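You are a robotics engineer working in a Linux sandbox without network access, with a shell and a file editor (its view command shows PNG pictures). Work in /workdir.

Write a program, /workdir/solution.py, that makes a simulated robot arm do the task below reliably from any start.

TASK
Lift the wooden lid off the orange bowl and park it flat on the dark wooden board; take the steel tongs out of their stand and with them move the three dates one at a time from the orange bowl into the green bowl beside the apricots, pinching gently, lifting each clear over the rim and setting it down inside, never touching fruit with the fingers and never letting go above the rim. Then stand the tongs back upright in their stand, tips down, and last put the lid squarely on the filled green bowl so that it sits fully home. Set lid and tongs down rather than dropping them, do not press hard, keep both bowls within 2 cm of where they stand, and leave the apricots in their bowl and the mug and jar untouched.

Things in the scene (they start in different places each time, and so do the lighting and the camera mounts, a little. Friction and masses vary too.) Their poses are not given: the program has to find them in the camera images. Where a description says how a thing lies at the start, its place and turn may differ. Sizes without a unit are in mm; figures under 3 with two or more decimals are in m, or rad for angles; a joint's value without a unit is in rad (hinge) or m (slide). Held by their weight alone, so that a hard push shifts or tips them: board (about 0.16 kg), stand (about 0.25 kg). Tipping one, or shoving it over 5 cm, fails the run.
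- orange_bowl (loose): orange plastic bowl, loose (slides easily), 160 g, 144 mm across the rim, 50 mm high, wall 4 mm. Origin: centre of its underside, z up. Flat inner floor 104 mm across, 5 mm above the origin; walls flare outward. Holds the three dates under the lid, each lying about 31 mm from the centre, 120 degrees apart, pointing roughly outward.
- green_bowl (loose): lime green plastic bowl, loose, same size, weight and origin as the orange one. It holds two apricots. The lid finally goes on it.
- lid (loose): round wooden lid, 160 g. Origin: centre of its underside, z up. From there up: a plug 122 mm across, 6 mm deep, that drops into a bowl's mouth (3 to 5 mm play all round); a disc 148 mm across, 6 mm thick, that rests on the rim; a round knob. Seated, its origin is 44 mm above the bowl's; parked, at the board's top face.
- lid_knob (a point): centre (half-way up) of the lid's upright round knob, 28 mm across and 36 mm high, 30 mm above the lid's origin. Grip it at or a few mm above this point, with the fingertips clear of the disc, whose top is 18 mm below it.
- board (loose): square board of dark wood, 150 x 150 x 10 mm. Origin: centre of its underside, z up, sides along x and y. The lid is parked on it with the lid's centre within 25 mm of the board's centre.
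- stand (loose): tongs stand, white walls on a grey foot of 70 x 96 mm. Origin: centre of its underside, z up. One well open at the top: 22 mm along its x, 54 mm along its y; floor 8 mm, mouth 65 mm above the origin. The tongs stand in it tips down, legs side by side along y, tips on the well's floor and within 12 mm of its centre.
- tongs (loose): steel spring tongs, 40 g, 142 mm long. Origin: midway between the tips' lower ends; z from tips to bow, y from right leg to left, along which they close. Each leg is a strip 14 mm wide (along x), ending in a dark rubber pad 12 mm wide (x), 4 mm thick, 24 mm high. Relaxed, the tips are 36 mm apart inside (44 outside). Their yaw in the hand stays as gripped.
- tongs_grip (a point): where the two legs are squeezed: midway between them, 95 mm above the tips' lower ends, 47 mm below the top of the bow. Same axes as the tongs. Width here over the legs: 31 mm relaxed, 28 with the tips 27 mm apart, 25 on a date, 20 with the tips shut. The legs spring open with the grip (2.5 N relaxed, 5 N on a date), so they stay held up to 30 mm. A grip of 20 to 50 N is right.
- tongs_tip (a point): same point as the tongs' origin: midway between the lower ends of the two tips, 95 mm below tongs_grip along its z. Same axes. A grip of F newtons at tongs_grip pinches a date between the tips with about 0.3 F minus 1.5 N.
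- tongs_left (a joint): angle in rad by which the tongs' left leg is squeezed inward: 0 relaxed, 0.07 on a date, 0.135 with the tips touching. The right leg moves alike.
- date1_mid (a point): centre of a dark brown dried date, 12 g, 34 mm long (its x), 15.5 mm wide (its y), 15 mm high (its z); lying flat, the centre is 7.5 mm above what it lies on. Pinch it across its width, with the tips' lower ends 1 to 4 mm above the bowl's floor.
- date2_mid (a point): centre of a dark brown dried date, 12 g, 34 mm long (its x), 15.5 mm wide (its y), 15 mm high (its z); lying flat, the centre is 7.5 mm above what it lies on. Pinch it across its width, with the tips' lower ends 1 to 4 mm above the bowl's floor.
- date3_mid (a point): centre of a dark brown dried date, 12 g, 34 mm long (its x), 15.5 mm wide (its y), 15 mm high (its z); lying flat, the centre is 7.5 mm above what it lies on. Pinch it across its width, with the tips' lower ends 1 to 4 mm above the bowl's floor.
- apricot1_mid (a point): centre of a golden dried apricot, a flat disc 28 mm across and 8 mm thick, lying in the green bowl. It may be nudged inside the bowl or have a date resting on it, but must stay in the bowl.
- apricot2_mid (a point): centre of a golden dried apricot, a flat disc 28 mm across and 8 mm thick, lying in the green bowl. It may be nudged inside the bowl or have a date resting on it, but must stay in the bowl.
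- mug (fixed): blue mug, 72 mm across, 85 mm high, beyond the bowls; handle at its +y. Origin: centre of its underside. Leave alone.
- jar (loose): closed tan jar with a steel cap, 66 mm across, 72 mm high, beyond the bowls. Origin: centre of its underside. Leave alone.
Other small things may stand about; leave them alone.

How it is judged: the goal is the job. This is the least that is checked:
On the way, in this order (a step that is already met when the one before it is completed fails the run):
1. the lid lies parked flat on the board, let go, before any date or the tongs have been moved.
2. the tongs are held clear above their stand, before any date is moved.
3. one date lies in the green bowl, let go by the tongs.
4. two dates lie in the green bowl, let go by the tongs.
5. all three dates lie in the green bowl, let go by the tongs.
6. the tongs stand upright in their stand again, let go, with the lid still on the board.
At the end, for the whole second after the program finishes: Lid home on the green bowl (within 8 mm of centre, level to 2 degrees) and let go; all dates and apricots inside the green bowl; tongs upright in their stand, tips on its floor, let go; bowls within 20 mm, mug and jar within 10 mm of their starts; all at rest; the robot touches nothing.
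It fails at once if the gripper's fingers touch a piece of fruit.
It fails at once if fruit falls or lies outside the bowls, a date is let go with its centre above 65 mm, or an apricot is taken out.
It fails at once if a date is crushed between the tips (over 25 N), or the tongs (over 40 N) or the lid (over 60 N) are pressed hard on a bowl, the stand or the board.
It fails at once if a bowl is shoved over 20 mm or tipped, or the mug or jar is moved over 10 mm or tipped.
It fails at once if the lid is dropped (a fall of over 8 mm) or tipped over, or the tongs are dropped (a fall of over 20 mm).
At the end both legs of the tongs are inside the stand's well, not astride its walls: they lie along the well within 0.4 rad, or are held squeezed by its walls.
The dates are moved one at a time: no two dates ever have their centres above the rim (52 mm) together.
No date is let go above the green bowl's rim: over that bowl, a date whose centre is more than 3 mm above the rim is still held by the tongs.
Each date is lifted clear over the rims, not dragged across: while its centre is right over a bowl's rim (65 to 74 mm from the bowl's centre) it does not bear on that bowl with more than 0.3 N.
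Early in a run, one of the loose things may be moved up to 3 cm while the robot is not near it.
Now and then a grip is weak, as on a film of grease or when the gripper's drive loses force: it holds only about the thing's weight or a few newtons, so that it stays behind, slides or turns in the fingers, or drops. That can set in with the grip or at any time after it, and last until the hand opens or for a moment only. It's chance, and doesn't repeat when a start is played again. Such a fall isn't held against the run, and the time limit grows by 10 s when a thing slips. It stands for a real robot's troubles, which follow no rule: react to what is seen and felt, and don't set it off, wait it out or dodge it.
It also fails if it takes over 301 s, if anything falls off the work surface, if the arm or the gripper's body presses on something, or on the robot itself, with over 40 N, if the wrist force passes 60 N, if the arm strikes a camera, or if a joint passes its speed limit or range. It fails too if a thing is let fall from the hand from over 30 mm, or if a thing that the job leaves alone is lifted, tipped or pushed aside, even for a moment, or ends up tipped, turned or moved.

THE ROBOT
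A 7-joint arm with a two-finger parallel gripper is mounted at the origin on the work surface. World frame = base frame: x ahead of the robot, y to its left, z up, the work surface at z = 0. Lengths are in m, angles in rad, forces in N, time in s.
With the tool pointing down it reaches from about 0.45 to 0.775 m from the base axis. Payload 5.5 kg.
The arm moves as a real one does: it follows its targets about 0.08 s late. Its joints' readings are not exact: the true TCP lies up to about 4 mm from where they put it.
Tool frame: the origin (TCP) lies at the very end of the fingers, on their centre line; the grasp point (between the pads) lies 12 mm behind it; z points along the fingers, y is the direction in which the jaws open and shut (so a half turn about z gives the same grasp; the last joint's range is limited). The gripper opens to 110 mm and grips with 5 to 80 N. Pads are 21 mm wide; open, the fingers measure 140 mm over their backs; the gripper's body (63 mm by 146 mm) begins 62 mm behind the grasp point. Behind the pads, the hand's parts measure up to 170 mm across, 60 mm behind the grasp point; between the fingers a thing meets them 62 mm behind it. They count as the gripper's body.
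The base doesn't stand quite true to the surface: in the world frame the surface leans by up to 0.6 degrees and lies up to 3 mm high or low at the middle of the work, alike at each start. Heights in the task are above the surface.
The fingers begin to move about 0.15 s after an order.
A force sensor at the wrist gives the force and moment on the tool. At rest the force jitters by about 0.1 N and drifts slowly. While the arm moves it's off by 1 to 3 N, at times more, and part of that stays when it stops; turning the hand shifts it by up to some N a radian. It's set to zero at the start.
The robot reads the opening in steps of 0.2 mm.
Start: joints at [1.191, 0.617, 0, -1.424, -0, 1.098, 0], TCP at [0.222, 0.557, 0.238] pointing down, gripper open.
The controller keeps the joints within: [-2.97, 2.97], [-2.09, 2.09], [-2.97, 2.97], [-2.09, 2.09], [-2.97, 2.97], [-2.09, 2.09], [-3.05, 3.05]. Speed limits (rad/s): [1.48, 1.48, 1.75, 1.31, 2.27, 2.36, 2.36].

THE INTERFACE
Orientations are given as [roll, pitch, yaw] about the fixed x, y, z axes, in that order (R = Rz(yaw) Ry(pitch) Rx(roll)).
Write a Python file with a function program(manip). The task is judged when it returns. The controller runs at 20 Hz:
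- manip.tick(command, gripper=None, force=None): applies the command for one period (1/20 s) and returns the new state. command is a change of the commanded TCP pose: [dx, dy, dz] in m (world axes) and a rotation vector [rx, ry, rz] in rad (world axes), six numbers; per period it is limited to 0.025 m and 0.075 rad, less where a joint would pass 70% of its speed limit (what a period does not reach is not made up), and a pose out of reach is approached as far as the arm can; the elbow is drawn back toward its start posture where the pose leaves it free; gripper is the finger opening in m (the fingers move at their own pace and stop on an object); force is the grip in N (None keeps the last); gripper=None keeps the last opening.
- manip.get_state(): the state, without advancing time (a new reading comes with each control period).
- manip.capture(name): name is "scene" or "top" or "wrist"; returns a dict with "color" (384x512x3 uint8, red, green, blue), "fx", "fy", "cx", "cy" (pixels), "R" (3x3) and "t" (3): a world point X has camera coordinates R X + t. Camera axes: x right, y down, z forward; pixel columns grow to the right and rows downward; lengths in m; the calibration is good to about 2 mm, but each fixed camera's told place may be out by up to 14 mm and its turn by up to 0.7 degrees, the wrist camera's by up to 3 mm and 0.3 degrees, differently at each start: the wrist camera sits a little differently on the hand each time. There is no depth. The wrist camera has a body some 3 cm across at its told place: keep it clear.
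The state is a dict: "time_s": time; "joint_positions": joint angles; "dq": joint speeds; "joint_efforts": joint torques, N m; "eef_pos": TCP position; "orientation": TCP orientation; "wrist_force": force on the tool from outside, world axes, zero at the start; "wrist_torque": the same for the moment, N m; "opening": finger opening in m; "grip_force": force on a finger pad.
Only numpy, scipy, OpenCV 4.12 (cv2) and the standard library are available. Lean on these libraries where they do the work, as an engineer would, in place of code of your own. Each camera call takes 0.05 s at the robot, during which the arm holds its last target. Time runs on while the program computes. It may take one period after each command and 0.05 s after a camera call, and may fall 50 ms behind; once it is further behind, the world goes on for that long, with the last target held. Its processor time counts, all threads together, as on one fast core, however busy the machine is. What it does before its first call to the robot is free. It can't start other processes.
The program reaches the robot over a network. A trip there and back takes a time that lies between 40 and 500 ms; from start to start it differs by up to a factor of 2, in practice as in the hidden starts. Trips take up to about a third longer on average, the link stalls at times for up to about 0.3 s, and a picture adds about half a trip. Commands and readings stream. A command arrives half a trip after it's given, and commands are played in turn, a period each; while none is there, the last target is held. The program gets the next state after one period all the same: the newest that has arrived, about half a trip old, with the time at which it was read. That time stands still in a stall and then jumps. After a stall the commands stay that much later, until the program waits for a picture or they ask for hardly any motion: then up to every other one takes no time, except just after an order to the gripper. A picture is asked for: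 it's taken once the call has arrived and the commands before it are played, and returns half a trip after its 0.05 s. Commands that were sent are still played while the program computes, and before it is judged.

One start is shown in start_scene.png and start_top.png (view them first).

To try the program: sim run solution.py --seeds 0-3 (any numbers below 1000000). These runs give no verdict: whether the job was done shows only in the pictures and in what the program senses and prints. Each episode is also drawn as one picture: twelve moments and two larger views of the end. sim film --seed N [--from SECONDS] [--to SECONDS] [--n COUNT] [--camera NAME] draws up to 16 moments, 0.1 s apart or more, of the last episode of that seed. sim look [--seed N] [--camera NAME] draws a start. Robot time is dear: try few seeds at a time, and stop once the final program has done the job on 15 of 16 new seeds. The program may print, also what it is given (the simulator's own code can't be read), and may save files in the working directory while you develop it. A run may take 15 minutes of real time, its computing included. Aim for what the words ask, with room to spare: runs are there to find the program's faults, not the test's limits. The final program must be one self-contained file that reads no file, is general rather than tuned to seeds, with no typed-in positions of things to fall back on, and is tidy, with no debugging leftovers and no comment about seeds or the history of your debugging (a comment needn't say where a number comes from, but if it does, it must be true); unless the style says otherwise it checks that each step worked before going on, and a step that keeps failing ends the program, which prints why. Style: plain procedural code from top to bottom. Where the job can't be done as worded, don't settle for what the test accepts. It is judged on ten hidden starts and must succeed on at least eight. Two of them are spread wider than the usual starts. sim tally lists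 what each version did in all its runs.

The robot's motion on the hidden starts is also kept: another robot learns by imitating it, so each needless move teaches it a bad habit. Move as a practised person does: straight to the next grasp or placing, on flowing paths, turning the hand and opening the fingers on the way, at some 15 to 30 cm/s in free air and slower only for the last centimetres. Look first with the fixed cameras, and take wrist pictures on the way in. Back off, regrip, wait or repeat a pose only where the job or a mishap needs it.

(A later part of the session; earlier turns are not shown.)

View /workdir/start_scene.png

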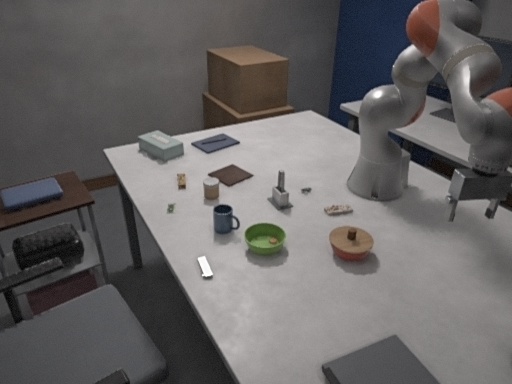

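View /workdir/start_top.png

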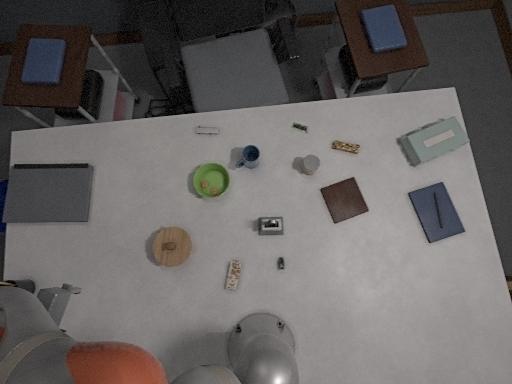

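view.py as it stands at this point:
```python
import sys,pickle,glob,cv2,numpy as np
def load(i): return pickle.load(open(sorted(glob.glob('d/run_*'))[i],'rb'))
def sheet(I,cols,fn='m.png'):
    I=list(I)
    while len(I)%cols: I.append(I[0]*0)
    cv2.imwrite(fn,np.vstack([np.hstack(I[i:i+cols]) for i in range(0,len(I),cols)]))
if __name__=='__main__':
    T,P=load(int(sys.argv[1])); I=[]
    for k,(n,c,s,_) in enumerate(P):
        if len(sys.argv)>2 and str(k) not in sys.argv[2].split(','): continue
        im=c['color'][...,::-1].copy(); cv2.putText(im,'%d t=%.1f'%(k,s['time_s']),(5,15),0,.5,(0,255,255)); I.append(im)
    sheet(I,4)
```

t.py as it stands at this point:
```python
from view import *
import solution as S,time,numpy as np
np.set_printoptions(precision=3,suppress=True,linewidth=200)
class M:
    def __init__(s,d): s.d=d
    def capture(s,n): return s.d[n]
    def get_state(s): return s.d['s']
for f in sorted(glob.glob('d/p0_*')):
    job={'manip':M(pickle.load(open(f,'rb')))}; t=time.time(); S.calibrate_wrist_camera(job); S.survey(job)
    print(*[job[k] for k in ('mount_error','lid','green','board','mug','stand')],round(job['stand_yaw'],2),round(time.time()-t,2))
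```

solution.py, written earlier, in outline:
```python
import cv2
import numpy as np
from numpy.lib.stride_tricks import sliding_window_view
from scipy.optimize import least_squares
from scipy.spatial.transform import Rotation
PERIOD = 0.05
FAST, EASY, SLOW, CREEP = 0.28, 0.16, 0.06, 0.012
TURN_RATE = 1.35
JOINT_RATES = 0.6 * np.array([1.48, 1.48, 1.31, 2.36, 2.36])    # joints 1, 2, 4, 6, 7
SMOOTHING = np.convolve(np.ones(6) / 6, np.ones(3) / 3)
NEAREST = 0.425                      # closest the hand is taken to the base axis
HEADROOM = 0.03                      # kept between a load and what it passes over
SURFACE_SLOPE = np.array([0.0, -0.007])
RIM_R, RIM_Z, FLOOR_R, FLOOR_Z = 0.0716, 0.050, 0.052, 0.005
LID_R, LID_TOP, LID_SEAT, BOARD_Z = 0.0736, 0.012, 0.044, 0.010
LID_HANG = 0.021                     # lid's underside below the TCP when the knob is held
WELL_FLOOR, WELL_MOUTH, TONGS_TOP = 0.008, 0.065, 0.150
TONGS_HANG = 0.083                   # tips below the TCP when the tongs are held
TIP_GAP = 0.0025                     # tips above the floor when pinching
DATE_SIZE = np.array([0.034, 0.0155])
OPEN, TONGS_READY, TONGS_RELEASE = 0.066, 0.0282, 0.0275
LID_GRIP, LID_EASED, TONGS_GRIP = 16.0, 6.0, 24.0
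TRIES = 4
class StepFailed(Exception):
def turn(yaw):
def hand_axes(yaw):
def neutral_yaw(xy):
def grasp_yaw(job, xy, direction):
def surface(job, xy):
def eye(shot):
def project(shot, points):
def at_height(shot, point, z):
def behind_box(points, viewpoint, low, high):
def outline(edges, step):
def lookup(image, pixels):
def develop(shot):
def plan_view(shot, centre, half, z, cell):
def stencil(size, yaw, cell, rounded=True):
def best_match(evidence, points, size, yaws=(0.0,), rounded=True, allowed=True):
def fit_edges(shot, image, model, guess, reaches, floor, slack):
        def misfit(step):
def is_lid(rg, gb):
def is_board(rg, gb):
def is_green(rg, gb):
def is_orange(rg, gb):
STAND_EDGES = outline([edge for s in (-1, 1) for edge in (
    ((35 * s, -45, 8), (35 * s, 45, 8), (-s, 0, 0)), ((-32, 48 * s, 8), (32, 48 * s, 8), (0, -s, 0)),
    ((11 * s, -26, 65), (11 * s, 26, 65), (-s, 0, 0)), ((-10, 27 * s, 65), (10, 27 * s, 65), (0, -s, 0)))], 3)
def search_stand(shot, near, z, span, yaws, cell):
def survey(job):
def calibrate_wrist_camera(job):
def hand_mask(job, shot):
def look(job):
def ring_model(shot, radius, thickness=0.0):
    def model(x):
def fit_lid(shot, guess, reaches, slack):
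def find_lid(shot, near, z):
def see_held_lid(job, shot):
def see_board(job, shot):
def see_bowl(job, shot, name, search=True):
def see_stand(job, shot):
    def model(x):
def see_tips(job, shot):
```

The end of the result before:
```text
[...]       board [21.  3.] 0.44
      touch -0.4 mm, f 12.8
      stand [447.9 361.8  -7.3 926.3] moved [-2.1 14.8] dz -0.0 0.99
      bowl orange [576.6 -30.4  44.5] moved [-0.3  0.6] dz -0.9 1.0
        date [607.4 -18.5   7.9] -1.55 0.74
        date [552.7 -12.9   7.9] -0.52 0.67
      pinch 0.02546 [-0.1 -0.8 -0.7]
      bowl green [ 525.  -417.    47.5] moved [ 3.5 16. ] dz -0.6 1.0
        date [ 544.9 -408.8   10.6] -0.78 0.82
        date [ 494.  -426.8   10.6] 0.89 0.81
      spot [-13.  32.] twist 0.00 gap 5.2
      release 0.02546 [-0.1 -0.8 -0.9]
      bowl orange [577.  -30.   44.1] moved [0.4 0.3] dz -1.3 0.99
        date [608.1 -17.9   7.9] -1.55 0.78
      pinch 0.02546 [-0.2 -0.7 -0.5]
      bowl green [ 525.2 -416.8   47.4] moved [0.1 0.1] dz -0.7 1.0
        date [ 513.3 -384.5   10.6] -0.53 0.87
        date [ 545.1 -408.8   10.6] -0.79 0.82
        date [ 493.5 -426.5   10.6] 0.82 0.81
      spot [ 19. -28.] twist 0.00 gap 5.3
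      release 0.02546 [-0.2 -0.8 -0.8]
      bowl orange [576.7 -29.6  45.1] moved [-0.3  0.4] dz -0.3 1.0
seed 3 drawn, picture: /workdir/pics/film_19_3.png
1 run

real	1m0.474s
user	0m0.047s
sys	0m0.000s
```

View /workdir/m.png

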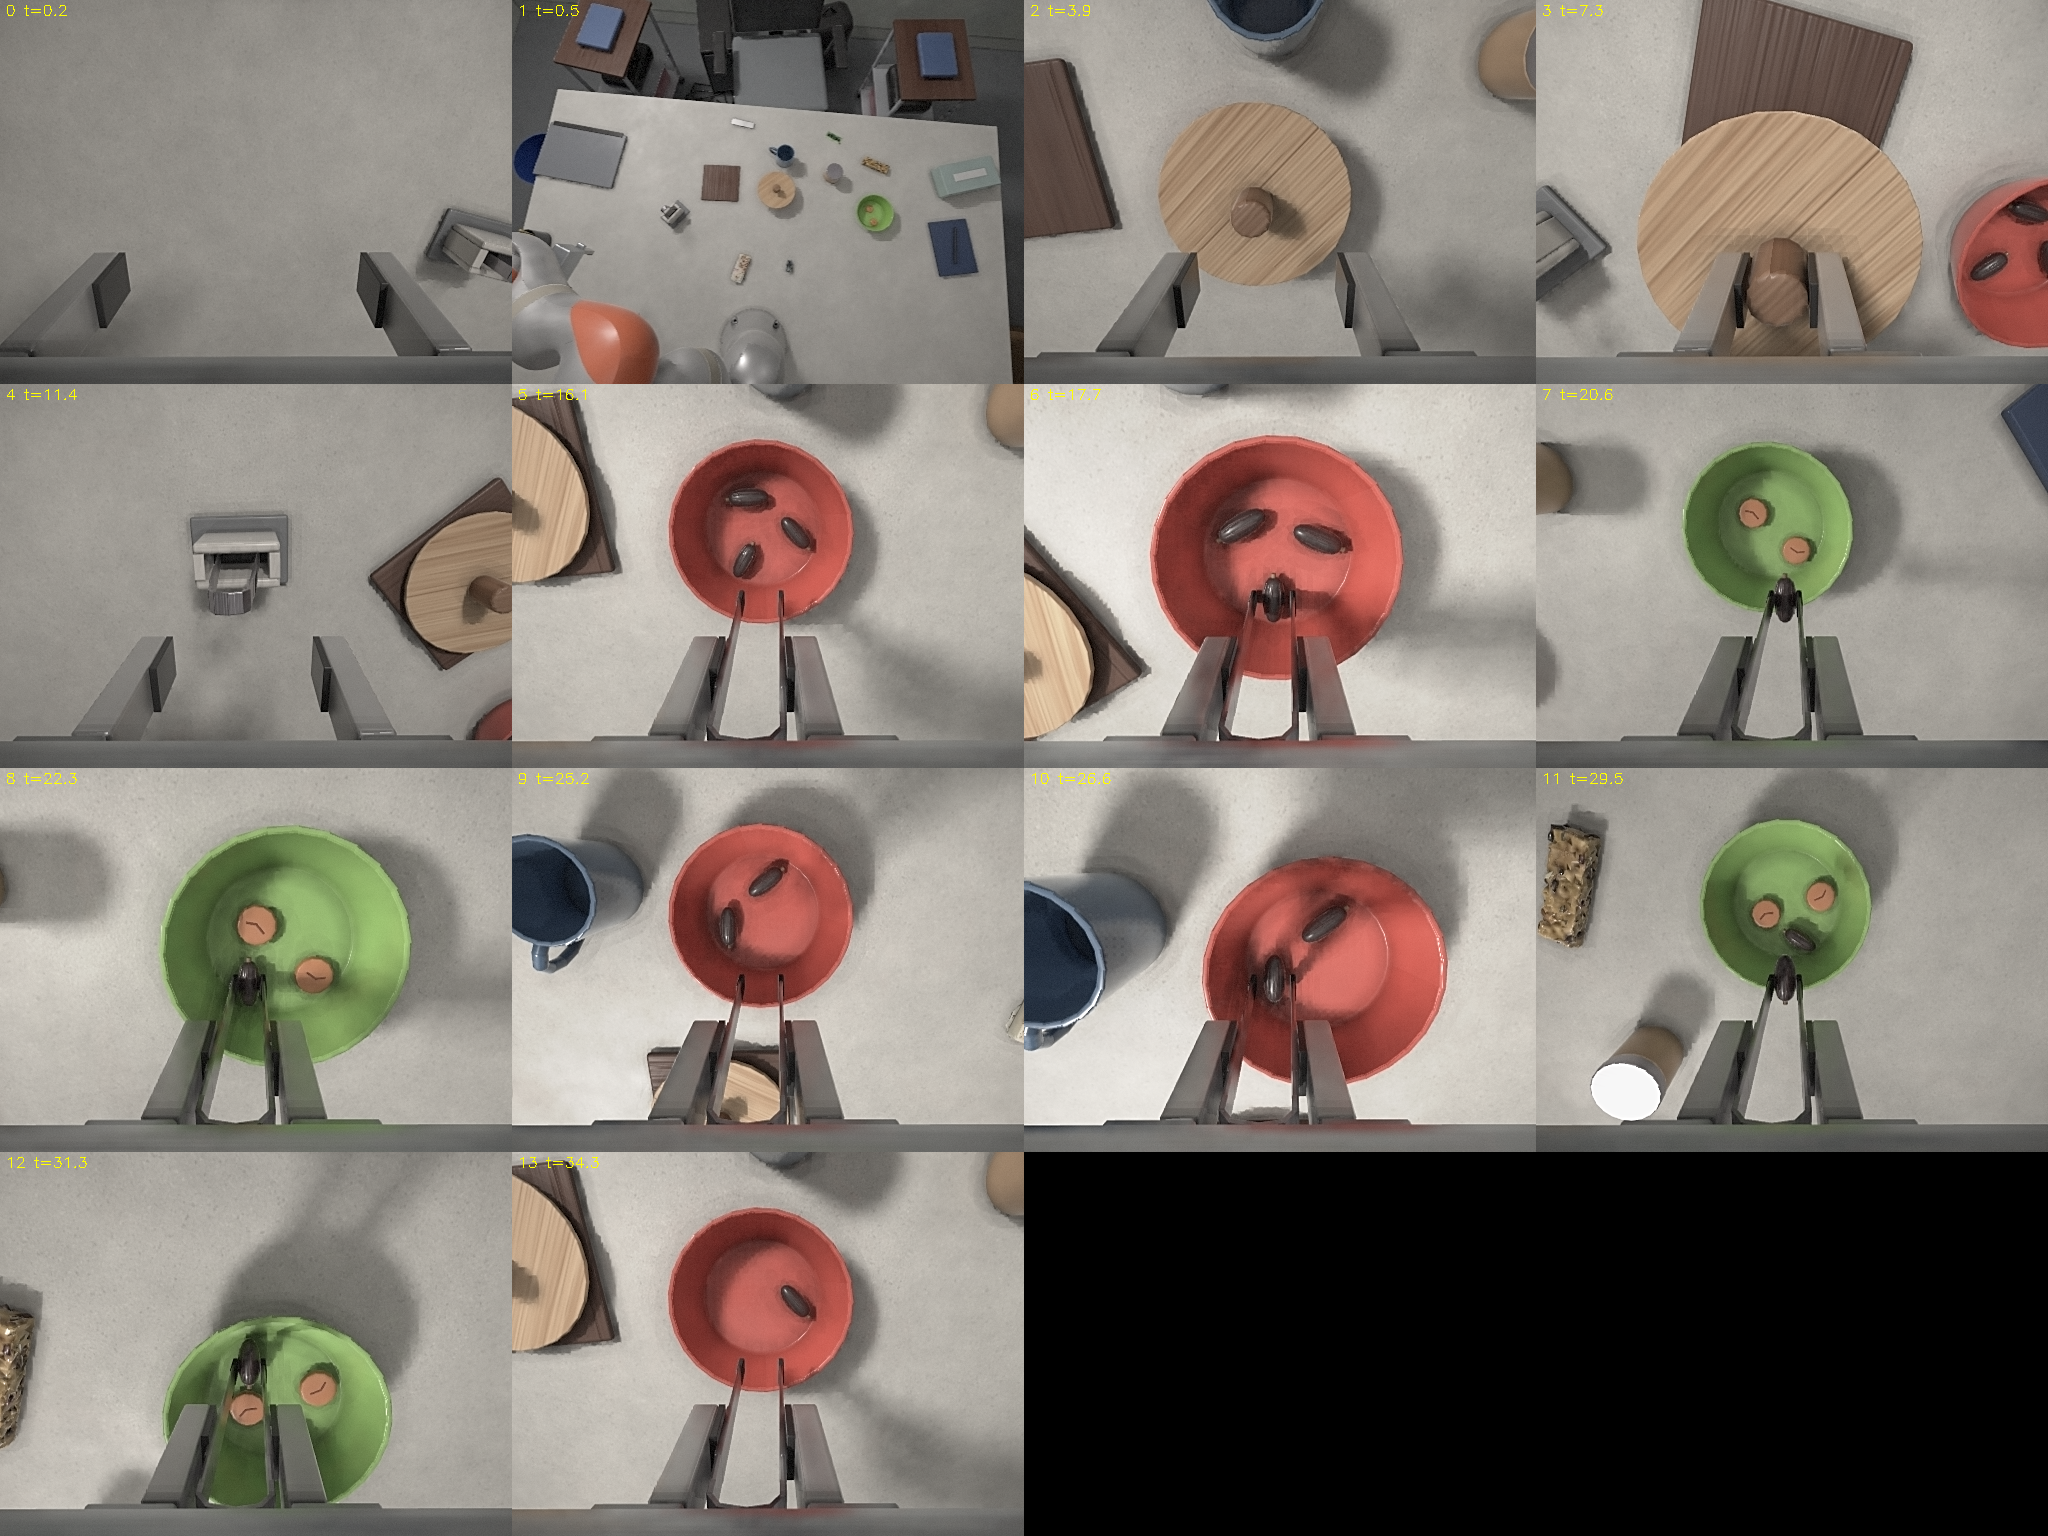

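```bash
cd /workdir; cat > t.py <<'E'
from view import *
import solution as S
np.set_printoptions(precision=4,suppress=True,linewidth=200)
T,P=load(-1)
def dump(a,b):
  for c,g,f,s in T[a:b]: print(round(s['time_s'],2),(c[:3]*1e3).round(1),g,f,(s['eef_pos']*1e3).round(1),s['wrist_force'].round(1),round(s['opening'],4),round(s['grip_force'],1))
dump(P[2][3]+12,P[3][3]-14);print();dump(P[3][3]+15,P[3][3]+50); print(); dump(P[4][3]+18,P[4][3]+50); print(); dump(P[6][3],P[6][3]+14); print(); dump(P[8][3],P[8][3]+16)
Z=lambda k,x,y,w=130:cv2.resize(P[k][1]['color'][y:y+w,x:x+w,::-1],(650,650),interpolation=cv2.INTER_CUBIC)
I=[Z(5,205,185,90),Z(5,185,245),Z(7,205,180,90),Z(7,185,245),Z(4,175,120)]
c=S.develop(P[5][1]); p,rg,gb,b,_=S.plan_view(c,[.576,-.03],.064,.008,.001)
I.append(cv2.resize(cv2.cvtColor(np.clip(rg*255,0,255).astype('u1'),8),(650,650),interpolation=0))
sheet(I,3)
E
python3 t.py
```

View /workdir/m.png

```text
4.57 [ 0.   0.1 -6.6] 0.066 None [576.3 -34.9 115.7] [-0.   0.3  0.6] 0.0659 0.0
4.63 [ 0.   0.  -5.7] 0.066 None [576.6 -32.9 105.3] [-1.1  0.4 -0.2] 0.0659 0.0
4.68 [ 0.   0.  -4.5] 0.066 None [576.8 -31.9  97.5] [ 0.5 -0.6 -0.1] 0.0659 0.0
4.73 [ 0.   0.  -3.2] 0.066 None [576.8 -31.3  89.9] [ 0.7  0.2 -1.5] 0.0659 0.0
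4.78 [ 0.  0. -2.] 0.066 None [576.9 -31.   82.8] [-0.  -1.2 -1. ] 0.0659 0.0
4.82 [ 0.   0.  -1.1] 0.066 None [576.8 -31.   78.4] [-0.4  0.3 -1.7] 0.0659 0.0
4.88 [ 0.   0.  -0.5] 0.066 None [576.8 -30.9  71.1] [ 0.2  0.6 -1.8] 0.0659 0.0
4.93 [ 0.   0.  -0.2] 0.066 None [576.8 -30.9  66.9] [ 0.2 -0.4 -2.2] 0.0659 0.0
4.97 [ 0.  0. -0.] 0.066 None [576.8 -31.   64.3] [-0.6 -0.3 -1.6] 0.0659 0.0
5.02 [0. 0. 0.] 0.0 16.0 [576.8 -31.   62.5] [ 0.5 -0.6 -1.5] 0.0659 0.0
5.08 [0. 0. 0.] 0.0 16.0 [576.8 -31.   61. ] [ 0.6 -1.  -0.7] 0.0659 0.0
5.13 [0. 0. 0.] 0.0 16.0 [576.8 -31.   60.5] [ 0.5 -0.7 -0.6] 0.0659 0.0
5.17 [0. 0. 0.] 0.0 16.0 [576.8 -31.   60.4] [ 0.2 -0.7 -0.6] 0.0659 0.0
5.22 [0. 0. 0.] 0.0 16.0 [576.9 -31.   60.3] [ 0.1 -0.6 -0.6] 0.0659 0.0
5.27 [0. 0. 0.] 0.0 16.0 [576.9 -31.   60.4] [ 0.3 -0.5 -0.6] 0.0659 0.0
5.33 [0. 0. 0.] 0.0 16.0 [576.9 -31.   60.4] [ 0.3 -0.5 -0.5] 0.0629 0.0
5.38 [0. 0. 0.] 0.0 16.0 [576.9 -31.   60.4] [ 0.3 -0.5 -0.5] 0.0462 0.0
5.42 [0. 0. 0.] 0.0 16.0 [576.9 -31.   60.4] [ 0.2 -0.4 -0.5] 0.0304 0.0
5.48 [0. 0. 0.] 0.0 16.0 [576.9 -31.   60.4] [ 0.3 -0.6 -0.4] 0.0277 16.0
5.52 [0. 0. 0.] 0.0 16.0 [576.9 -31.   60.4] [ 0.2 -0.3 -0.3] 0.0277 16.0
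5.55 [0.  0.  0.4] 0.0 16.0 [576.9 -31.   60.4] [ 0.3 -0.5 -0.3] 0.0277 16.0
5.63 [0.  0.  1.3] 0.0 16.0 [576.9 -31.   60.4] [ 0.2 -0.4 -0.1] 0.0277 16.0
5.68 [0.  0.  2.7] 0.0 16.0 [576.9 -31.   60.4] [ 0.2 -0.3 -0.1] 0.0277 16.0
5.73 [0. 0. 4.] 0.0 16.0 [576.9 -31.   60.4] [ 0.2 -0.3 -0.2] 0.0277 16.0
5.78 [0.  0.  5.5] 0.0 16.0 [576.8 -30.9  60.5] [ 0.4 -0.7 -2.5] 0.0277 16.0
5.83 [0.  0.  7.4] 0.0 16.0 [576.8 -30.9  61.2] [ 0.4 -0.6 -3. ] 0.0277 16.0
5.88 [-0.   0.   9.1] 0.0 16.0 [576.7 -30.9  62.9] [-0.6  0.4 -3.4] 0.0277 16.0
5.93 [-0.1  0.9  9.8] 0.0 16.0 [576.7 -30.9  65.8] [ 0.1  0.2 -2.9] 0.0277 16.0
5.97 [-0.2  2.4  9.1] 0.0 16.0 [576.7 -30.9  68.6] [ 0.   0.1 -3. ] 0.0277 16.0
6.03 [-0.5  4.8  7.8] 0.0 16.0 [576.7 -30.9  75.1] [-0.9 -0.8 -4.1] 0.0277 16.0
6.08 [-0.7  7.1  6.2] 0.0 16.0 [576.7 -30.9  82.5] [ 0.1 -1.2 -3.3] 0.0277 16.0
6.12 [-1.   9.4  4.3] 0.0 16.0 [576.7 -30.6  91.5] [ 0.3 -2.7 -3.3] 0.0277 16.0
6.17 [-1.2 11.7  2.1] 0.0 16.0 [576.7 -29.9  99.4] [-0.2 -3.3 -1.4] 0.0277 16.0
6.22 [-1.3 13.2  0.4] 0.0 16.0 [576.6 -27.6 108.5] [-1.3 -2.6 -0.7] 0.0277 13.4
6.28 [-1.4 13.9 -0.6] 0.0 16.0 [576.  -21.1 118.7] [-0.5 -1.7 -0.1] 0.0277 16.0
6.33 [-1.4 13.9 -0.8] 0.0 16.0 [575.3 -13.5 124.5] [-0.7 -2.1 -1.6] 0.0277 16.0

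8.28 [ 1.   0.2 -6.1] 0.0 6.0 [602.1 182.8  77.6] [-0.4  0.9 -0.8] 0.0277 6.0
8.29 [ 0.3  0.1 -5.5] 0.0 6.0 [603.8 183.2  75.7] [0.1 0.3 0.1] 0.0277 6.0
8.38 [ 0.   0.  -4.5] 0.0 6.0 [610.6 184.9  65.8] [ 1.1 -1.2 -0.6] 0.0277 6.0
8.43 [ 0.   0.  -3.1] 0.0 6.0 [613.3 185.6  59.5] [ 1.  -1.6 -1.5] 0.0277 6.0
8.47 [ 0.  0. -2.] 0.0 6.0 [615.  186.   53.2] [ 1.3 -0.4 -1.3] 0.0277 6.0
8.52 [ 0.   0.  -1.1] 0.0 6.0 [615.8 186.2  48.2] [ 2.1 -0.7 -1.8] 0.0277 6.0
8.57 [ 0.   0.  -0.5] 0.0 6.0 [616.2 186.3  42. ] [ 1.4 -0.3 -2.8] 0.0277 6.0
8.62 [ 0.   0.  -0.2] 0.0 6.0 [616.1 186.3  37.9] [ 0.2 -0.3 -2.8] 0.0277 6.0
8.68 [ 0.  0. -0.] 0.0 6.0 [616.1 186.3  34.9] [ 0.2 -0.4 -2.3] 0.0277 6.0
8.72 [ 0.   0.  -0.6] 0.0 6.0 [616.1 186.3  33.1] [ 0.4 -0.3 -3. ] 0.0277 6.0
8.78 [ 0.   0.  -0.6] 0.0 6.0 [616.1 186.3  32.1] [-0.2 -0.1 -2.5] 0.0277 6.0
8.82 [ 0.   0.  -0.6] 0.0 6.0 [616.2 186.3  31.7] [-0.3 -0.3 -2.3] 0.0277 6.0
8.88 [ 0.   0.  -0.6] 0.0 6.0 [616.2 186.3  31.5] [-0.2 -0.5 -1.9] 0.0277 6.0
8.93 [ 0.   0.  -0.6] 0.0 6.0 [616.3 186.3  31.3] [ 0.1 -0.5 -1.6] 0.0277 6.0
8.97 [ 0.   0.  -0.6] 0.0 6.0 [616.3 186.3  30.8] [ 0.7 -0.5 -1.8] 0.0277 6.0
9.03 [ 0.   0.  -0.6] 0.0 6.0 [616.3 186.3  30.2] [ 0.5 -0.2 -1.9] 0.0277 6.0
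9.07 [ 0.   0.  -0.6] 0.0 6.0 [616.3 186.3  29.6] [ 0.4  0.1 -1.6] 0.0277 6.0
9.12 [ 0.   0.  -0.6] 0.0 6.0 [616.3 186.3  29.2] [-2.4 -1.3 10.8] 0.0277 6.0
9.18 [0. 0. 0.] 0.066 6.0 [616.4 186.4  28.8] [-2.1 -1.2 11.6] 0.0277 6.0
9.22 [0. 0. 0.] 0.066 6.0 [616.5 186.4  28.3] [-1.7 -0.8 11.1] 0.0277 6.0
9.28 [0. 0. 0.] 0.066 6.0 [616.6 186.4  27.7] [-1.4 -1.1 11. ] 0.0277 6.0
9.32 [0. 0. 0.] 0.066 6.0 [616.6 186.4  27.2] [-0.9 -1.  11. ] 0.0277 6.0
9.38 [0. 0. 0.] 0.066 6.0 [616.6 186.4  26.7] [-0.7 -0.6 10.7] 0.0277 6.0
9.43 [0. 0. 0.] 0.066 6.0 [616.6 186.4  26.6] [-0.9 -0.7 11.4] 0.0277 6.0
9.47 [0.  0.  0.4] 0.066 6.0 [616.6 186.4  26.5] [-0.7 -0.9 -0.7] 0.0308 0.0
9.5 [0.  0.  1.3] 0.066 6.0 [616.4 186.4  26.3] [-0.  -0.9 -0.4] 0.0393 0.0
9.57 [0.  0.  2.7] 0.066 6.0 [616.3 186.3  26.2] [ 0.  -0.7 -0.1] 0.0583 0.0
9.62 [0. 0. 4.] 0.066 6.0 [616.3 186.3  26.2] [-0.  -0.5 -0.3] 0.0633 0.0
9.68 [0.  0.  5.3] 0.066 6.0 [616.3 186.3  26.4] [ 0.1 -0.7 -0.6] 0.0652 0.0
9.71 [0. 0. 7.] 0.066 6.0 [616.2 186.3  26.7] [-0.3 -0.7 -0.9] 0.0655 0.0
9.78 [0.  0.  8.6] 0.066 6.0 [616.2 186.3  28.7] [-0.  -0.2 -1.2] 0.0659 0.0
9.82 [-0.4  0.4  9.7] 0.066 6.0 [616.2 186.3  31.7] [ 0.1 -0.7 -1.5] 0.0659 0.0
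9.86 [-1.2  1.2 10.2] 0.066 6.0 [616.1 186.3  34.4] [ 0.  -0.9 -1.6] 0.0659 0.0
9.93 [-2.5  2.4 10.4] 0.066 6.0 [616.1 186.3  41.7] [ 1.2 -0.8 -1. ] 0.0659 0.0
9.97 [-3.8  3.6 10.5] 0.066 6.0 [616.1 186.3  47.7] [ 0.  -1.6 -2.9] 0.0659 0.0

12.44 [ 0.   0.  -1.6] 0.066 6.0 [447.9 361.8 104.8] [ 0.3 -0.4 -1.7] 0.0659 0.0
12.48 [ 0.   0.  -0.9] 0.066 6.0 [447.9 361.7  99.5] [ 0.4 -0.5 -1.4] 0.0659 0.0
12.54 [ 0.   0.  -0.4] 0.066 6.0 [447.9 361.7  93.5] [ 0.4 -0.5 -1.1] 0.0659 0.0
12.6 [ 0.   0.  -0.1] 0.066 6.0 [447.8 361.7  88.9] [ 0.  -0.3 -1.4] 0.0659 0.0
12.66 [0. 0. 0.] 0.0282 24.0 [447.8 361.7  86.1] [-0.3 -0.4 -1. ] 0.0659 0.0
12.7 [0. 0. 0.] 0.0282 24.0 [447.8 361.7  84.9] [-0.1  0.1 -1.2] 0.0659 0.0
12.74 [0. 0. 0.] 0.0282 24.0 [447.8 361.7  84.2] [-0.  -0.2 -1. ] 0.0659 0.0
12.8 [0. 0. 0.] 0.0282 24.0 [447.9 361.7  83.7] [-0.3 -0.3 -0.4] 0.0659 0.0
12.83 [0. 0. 0.] 0.0282 24.0 [447.9 361.8  83.6] [-0.3 -0.3 -0.3] 0.0659 0.0
12.9 [0. 0. 0.] 0.0282 24.0 [447.9 361.8  83.6] [-0.2 -0.1 -0.3] 0.0659 0.0
12.95 [0. 0. 0.] 0.0282 24.0 [447.9 361.8  83.6] [-0.2 -0.1 -0.3] 0.0612 0.0
12.99 [0. 0. 0.] 0.0282 24.0 [447.9 361.8  83.6] [-0.3 -0.2 -0.3] 0.049 0.0
13.04 [0. 0. 0.] 0.0282 24.0 [447.9 361.8  83.6] [-0.3 -0.2 -0.3] 0.0357 0.0
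13.08 [0. 0. 0.] 0.0282 24.0 [447.9 361.8  83.6] [-0.4 -0.  -0.5] 0.0314 2.3
13.15 [0. 0. 0.] 0.0282 24.0 [447.9 361.8  83.6] [-0.3 -0.2 -0.6] 0.0291 2.8
13.21 [0. 0. 0.] 0.0282 24.0 [447.9 361.8  83.6] [-0.3 -0.1 -0.6] 0.0285 2.9
13.26 [0. 0. 0.] 0.0282 24.0 [447.9 361.8  83.6] [-0.3 -0.2 -0.8] 0.0283 3.0
13.31 [-0.   0.   0.4] 0.0282 24.0 [447.9 361.8  83.6] [-0.3 -0.1 -0.7] 0.0283 3.0
13.36 [0.  0.  1.3] 0.0282 24.0 [447.9 361.8  83.6] [-0.3 -0.2 -0.6] 0.0283 3.0
13.41 [0.  0.  2.7] 0.0282 24.0 [447.9 361.8  83.6] [-0.3 -0.2 -0.8] 0.0283 3.0
13.45 [0. 0. 4.] 0.0282 24.0 [447.9 361.8  83.6] [-0.2 -0.1 -0.8] 0.0283 3.0
13.5 [0.  0.  5.3] 0.0282 24.0 [447.9 361.8  83.8] [ 0.1  0.2 -1.3] 0.0283 3.0
13.56 [0.  0.  6.7] 0.0282 24.0 [447.9 361.7  84.7] [-0.4 -0.3 -2.9] 0.0283 3.0
13.6 [0.  0.  7.6] 0.0282 24.0 [447.8 361.7  86.2] [ 0.  -0.7 -3.5] 0.0283 3.0
13.66 [0. 0. 8.] 0.0282 24.0 [447.8 361.7  89.7] [ 0.1 -0.3 -2. ] 0.0283 3.0
13.7 [0. 0. 8.] 0.0282 24.0 [447.8 361.7  93.4] [-0.6 -0.3 -2.3] 0.0283 3.0
13.75 [0. 0. 8.] 0.0282 24.0 [447.8 361.7  99. ] [-0.8 -1.4 -0.6] 0.0283 3.0
13.81 [0. 0. 8.] 0.0282 24.0 [447.8 361.7 107. ] [-0.9 -1.5 -1.1] 0.0283 3.0
13.86 [ 0.1 -0.6  7.7] 0.0282 24.0 [447.9 361.7 114.7] [-0.9 -1.4 -1.4] 0.0283 3.0
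13.91 [ 0.5 -1.9  6.8] 0.0282 24.0 [447.9 361.8 122.7] [ 0.6 -0.6 -1.4] 0.0283 3.0
13.94 [ 1.  -4.   5.6] 0.0282 24.0 [447.9 361.8 128. ] [-0.8 -0.1 -1. ] 0.0283 3.0
14.01 [ 1.5 -6.2  4.2] 0.0282 24.0 [448.  361.8 138.7] [-1.2  0.  -0.1] 0.0283 3.0

17.75 [0. 0. 0.] 0.0 24.0 [552.7 -13.   85.7] [ 0.2 -0.7 -0.9] 0.0283 3.0
17.82 [0. 0. 0.] 0.0 24.0 [552.7 -12.9  85.7] [ 0.  -0.6 -0.8] 0.0283 3.0
17.85 [0. 0. 0.] 0.0 24.0 [552.7 -12.9  85.7] [ 0.1 -0.6 -0.8] 0.0283 3.0
17.92 [0. 0. 0.] 0.0 24.0 [552.7 -12.9  85.7] [ 0.1 -0.4 -0.9] 0.0283 3.0
17.97 [0. 0. 0.] 0.0 24.0 [552.7 -12.9  85.7] [ 0.1 -0.8 -0.8] 0.0283 3.0
18.0 [0. 0. 0.] 0.0 24.0 [552.7 -12.9  85.7] [ 0.1 -0.7 -0.8] 0.0283 3.0
18.07 [0. 0. 0.] 0.0 24.0 [552.7 -12.9  85.7] [ 0.1 -0.8 -0.6] 0.0255 24.0
18.11 [0. 0. 0.] 0.0 24.0 [552.7 -12.9  85.7] [-0.1 -0.8 -0.7] 0.0255 24.0
18.16 [-0.   0.   0.4] 0.0 24.0 [552.7 -12.9  85.7] [ 0.1 -0.7 -0.6] 0.0255 24.0
18.22 [0.  0.  1.3] 0.0 24.0 [552.7 -12.9  85.7] [ 0.2 -0.7 -0.4] 0.0255 24.0
18.27 [0.  0.  2.7] 0.0 24.0 [552.7 -12.9  85.7] [ 0.1 -0.6 -0.4] 0.0255 24.0
18.32 [0. 0. 4.] 0.0 24.0 [552.7 -12.9  85.7] [ 0.3 -0.6 -0.5] 0.0255 24.0
18.34 [0.  0.  5.3] 0.0 24.0 [552.7 -12.9  85.8] [ 0.2 -0.5 -1.1] 0.0255 24.0
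18.39 [0.  0.  6.7] 0.0 24.0 [552.6 -12.9  86.2] [-0.1 -1.  -1.5] 0.0255 24.0

22.33 [0. 0. 0.] 0.0275 24.0 [ 512.  -385.    88.3] [-0.2 -0.6 -0.8] 0.0255 24.0
22.38 [0. 0. 0.] 0.0275 24.0 [ 512.  -385.    88.3] [-0.  -0.6 -0.8] 0.0255 24.0
22.43 [0. 0. 0.] 0.0275 24.0 [ 512.  -385.    88.3] [-0.1 -0.7 -0.9] 0.0255 24.0
22.48 [0. 0. 0.] 0.0275 24.0 [ 512.  -384.9   88.3] [-0.1 -0.8 -0.7] 0.0255 24.0
22.52 [0. 0. 0.] 0.0275 24.0 [ 512.1 -384.9   88.3] [ 0.1 -0.9 -0.7] 0.0255 24.0
22.58 [0. 0. 0.] 0.0275 24.0 [ 512.  -384.9   88.3] [ 0.1 -0.6 -0.7] 0.0258 7.2
22.62 [0.  0.  0.4] 0.0282 24.0 [ 512.  -384.9   88.3] [-0.  -0.6 -0.8] 0.0268 4.3
22.66 [0.  0.  1.3] 0.0282 24.0 [ 512.  -385.    88.3] [ 0.  -0.7 -0.7] 0.0272 4.0
22.73 [0.  0.  2.7] 0.0282 24.0 [ 512.  -385.    88.3] [-0.  -0.7 -0.6] 0.0276 3.7
22.77 [0. 0. 4.] 0.0282 24.0 [ 512.  -385.    88.3] [ 0.  -0.7 -0.8] 0.0276 3.7
22.83 [0.  0.  5.3] 0.0282 24.0 [ 512.  -384.9   88.6] [ 0.  -0.9 -1.4] 0.0276 3.6
22.88 [0.  0.  6.7] 0.0282 24.0 [ 512.  -384.9   89.2] [ 0.1 -0.8 -1.9] 0.0276 3.6
22.93 [0.  0.  7.8] 0.0282 24.0 [ 511.9 -384.9   91.3] [ 0.4 -1.  -1.5] 0.0279 3.1
22.98 [0.  0.  8.8] 0.0282 24.0 [ 511.9 -384.9   93.8] [ 0.2 -0.6 -2.2] 0.0281 3.0
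23.03 [0.  0.  9.7] 0.0282 24.0 [ 511.9 -384.9   98.9] [ 1.3 -0.9 -2.1] 0.0283 3.0
23.07 [ 0.1  0.4 10.3] 0.0282 24.0 [ 511.9 -384.9  103.7] [-0.2  0.3 -2.8] 0.0283 3.0
```

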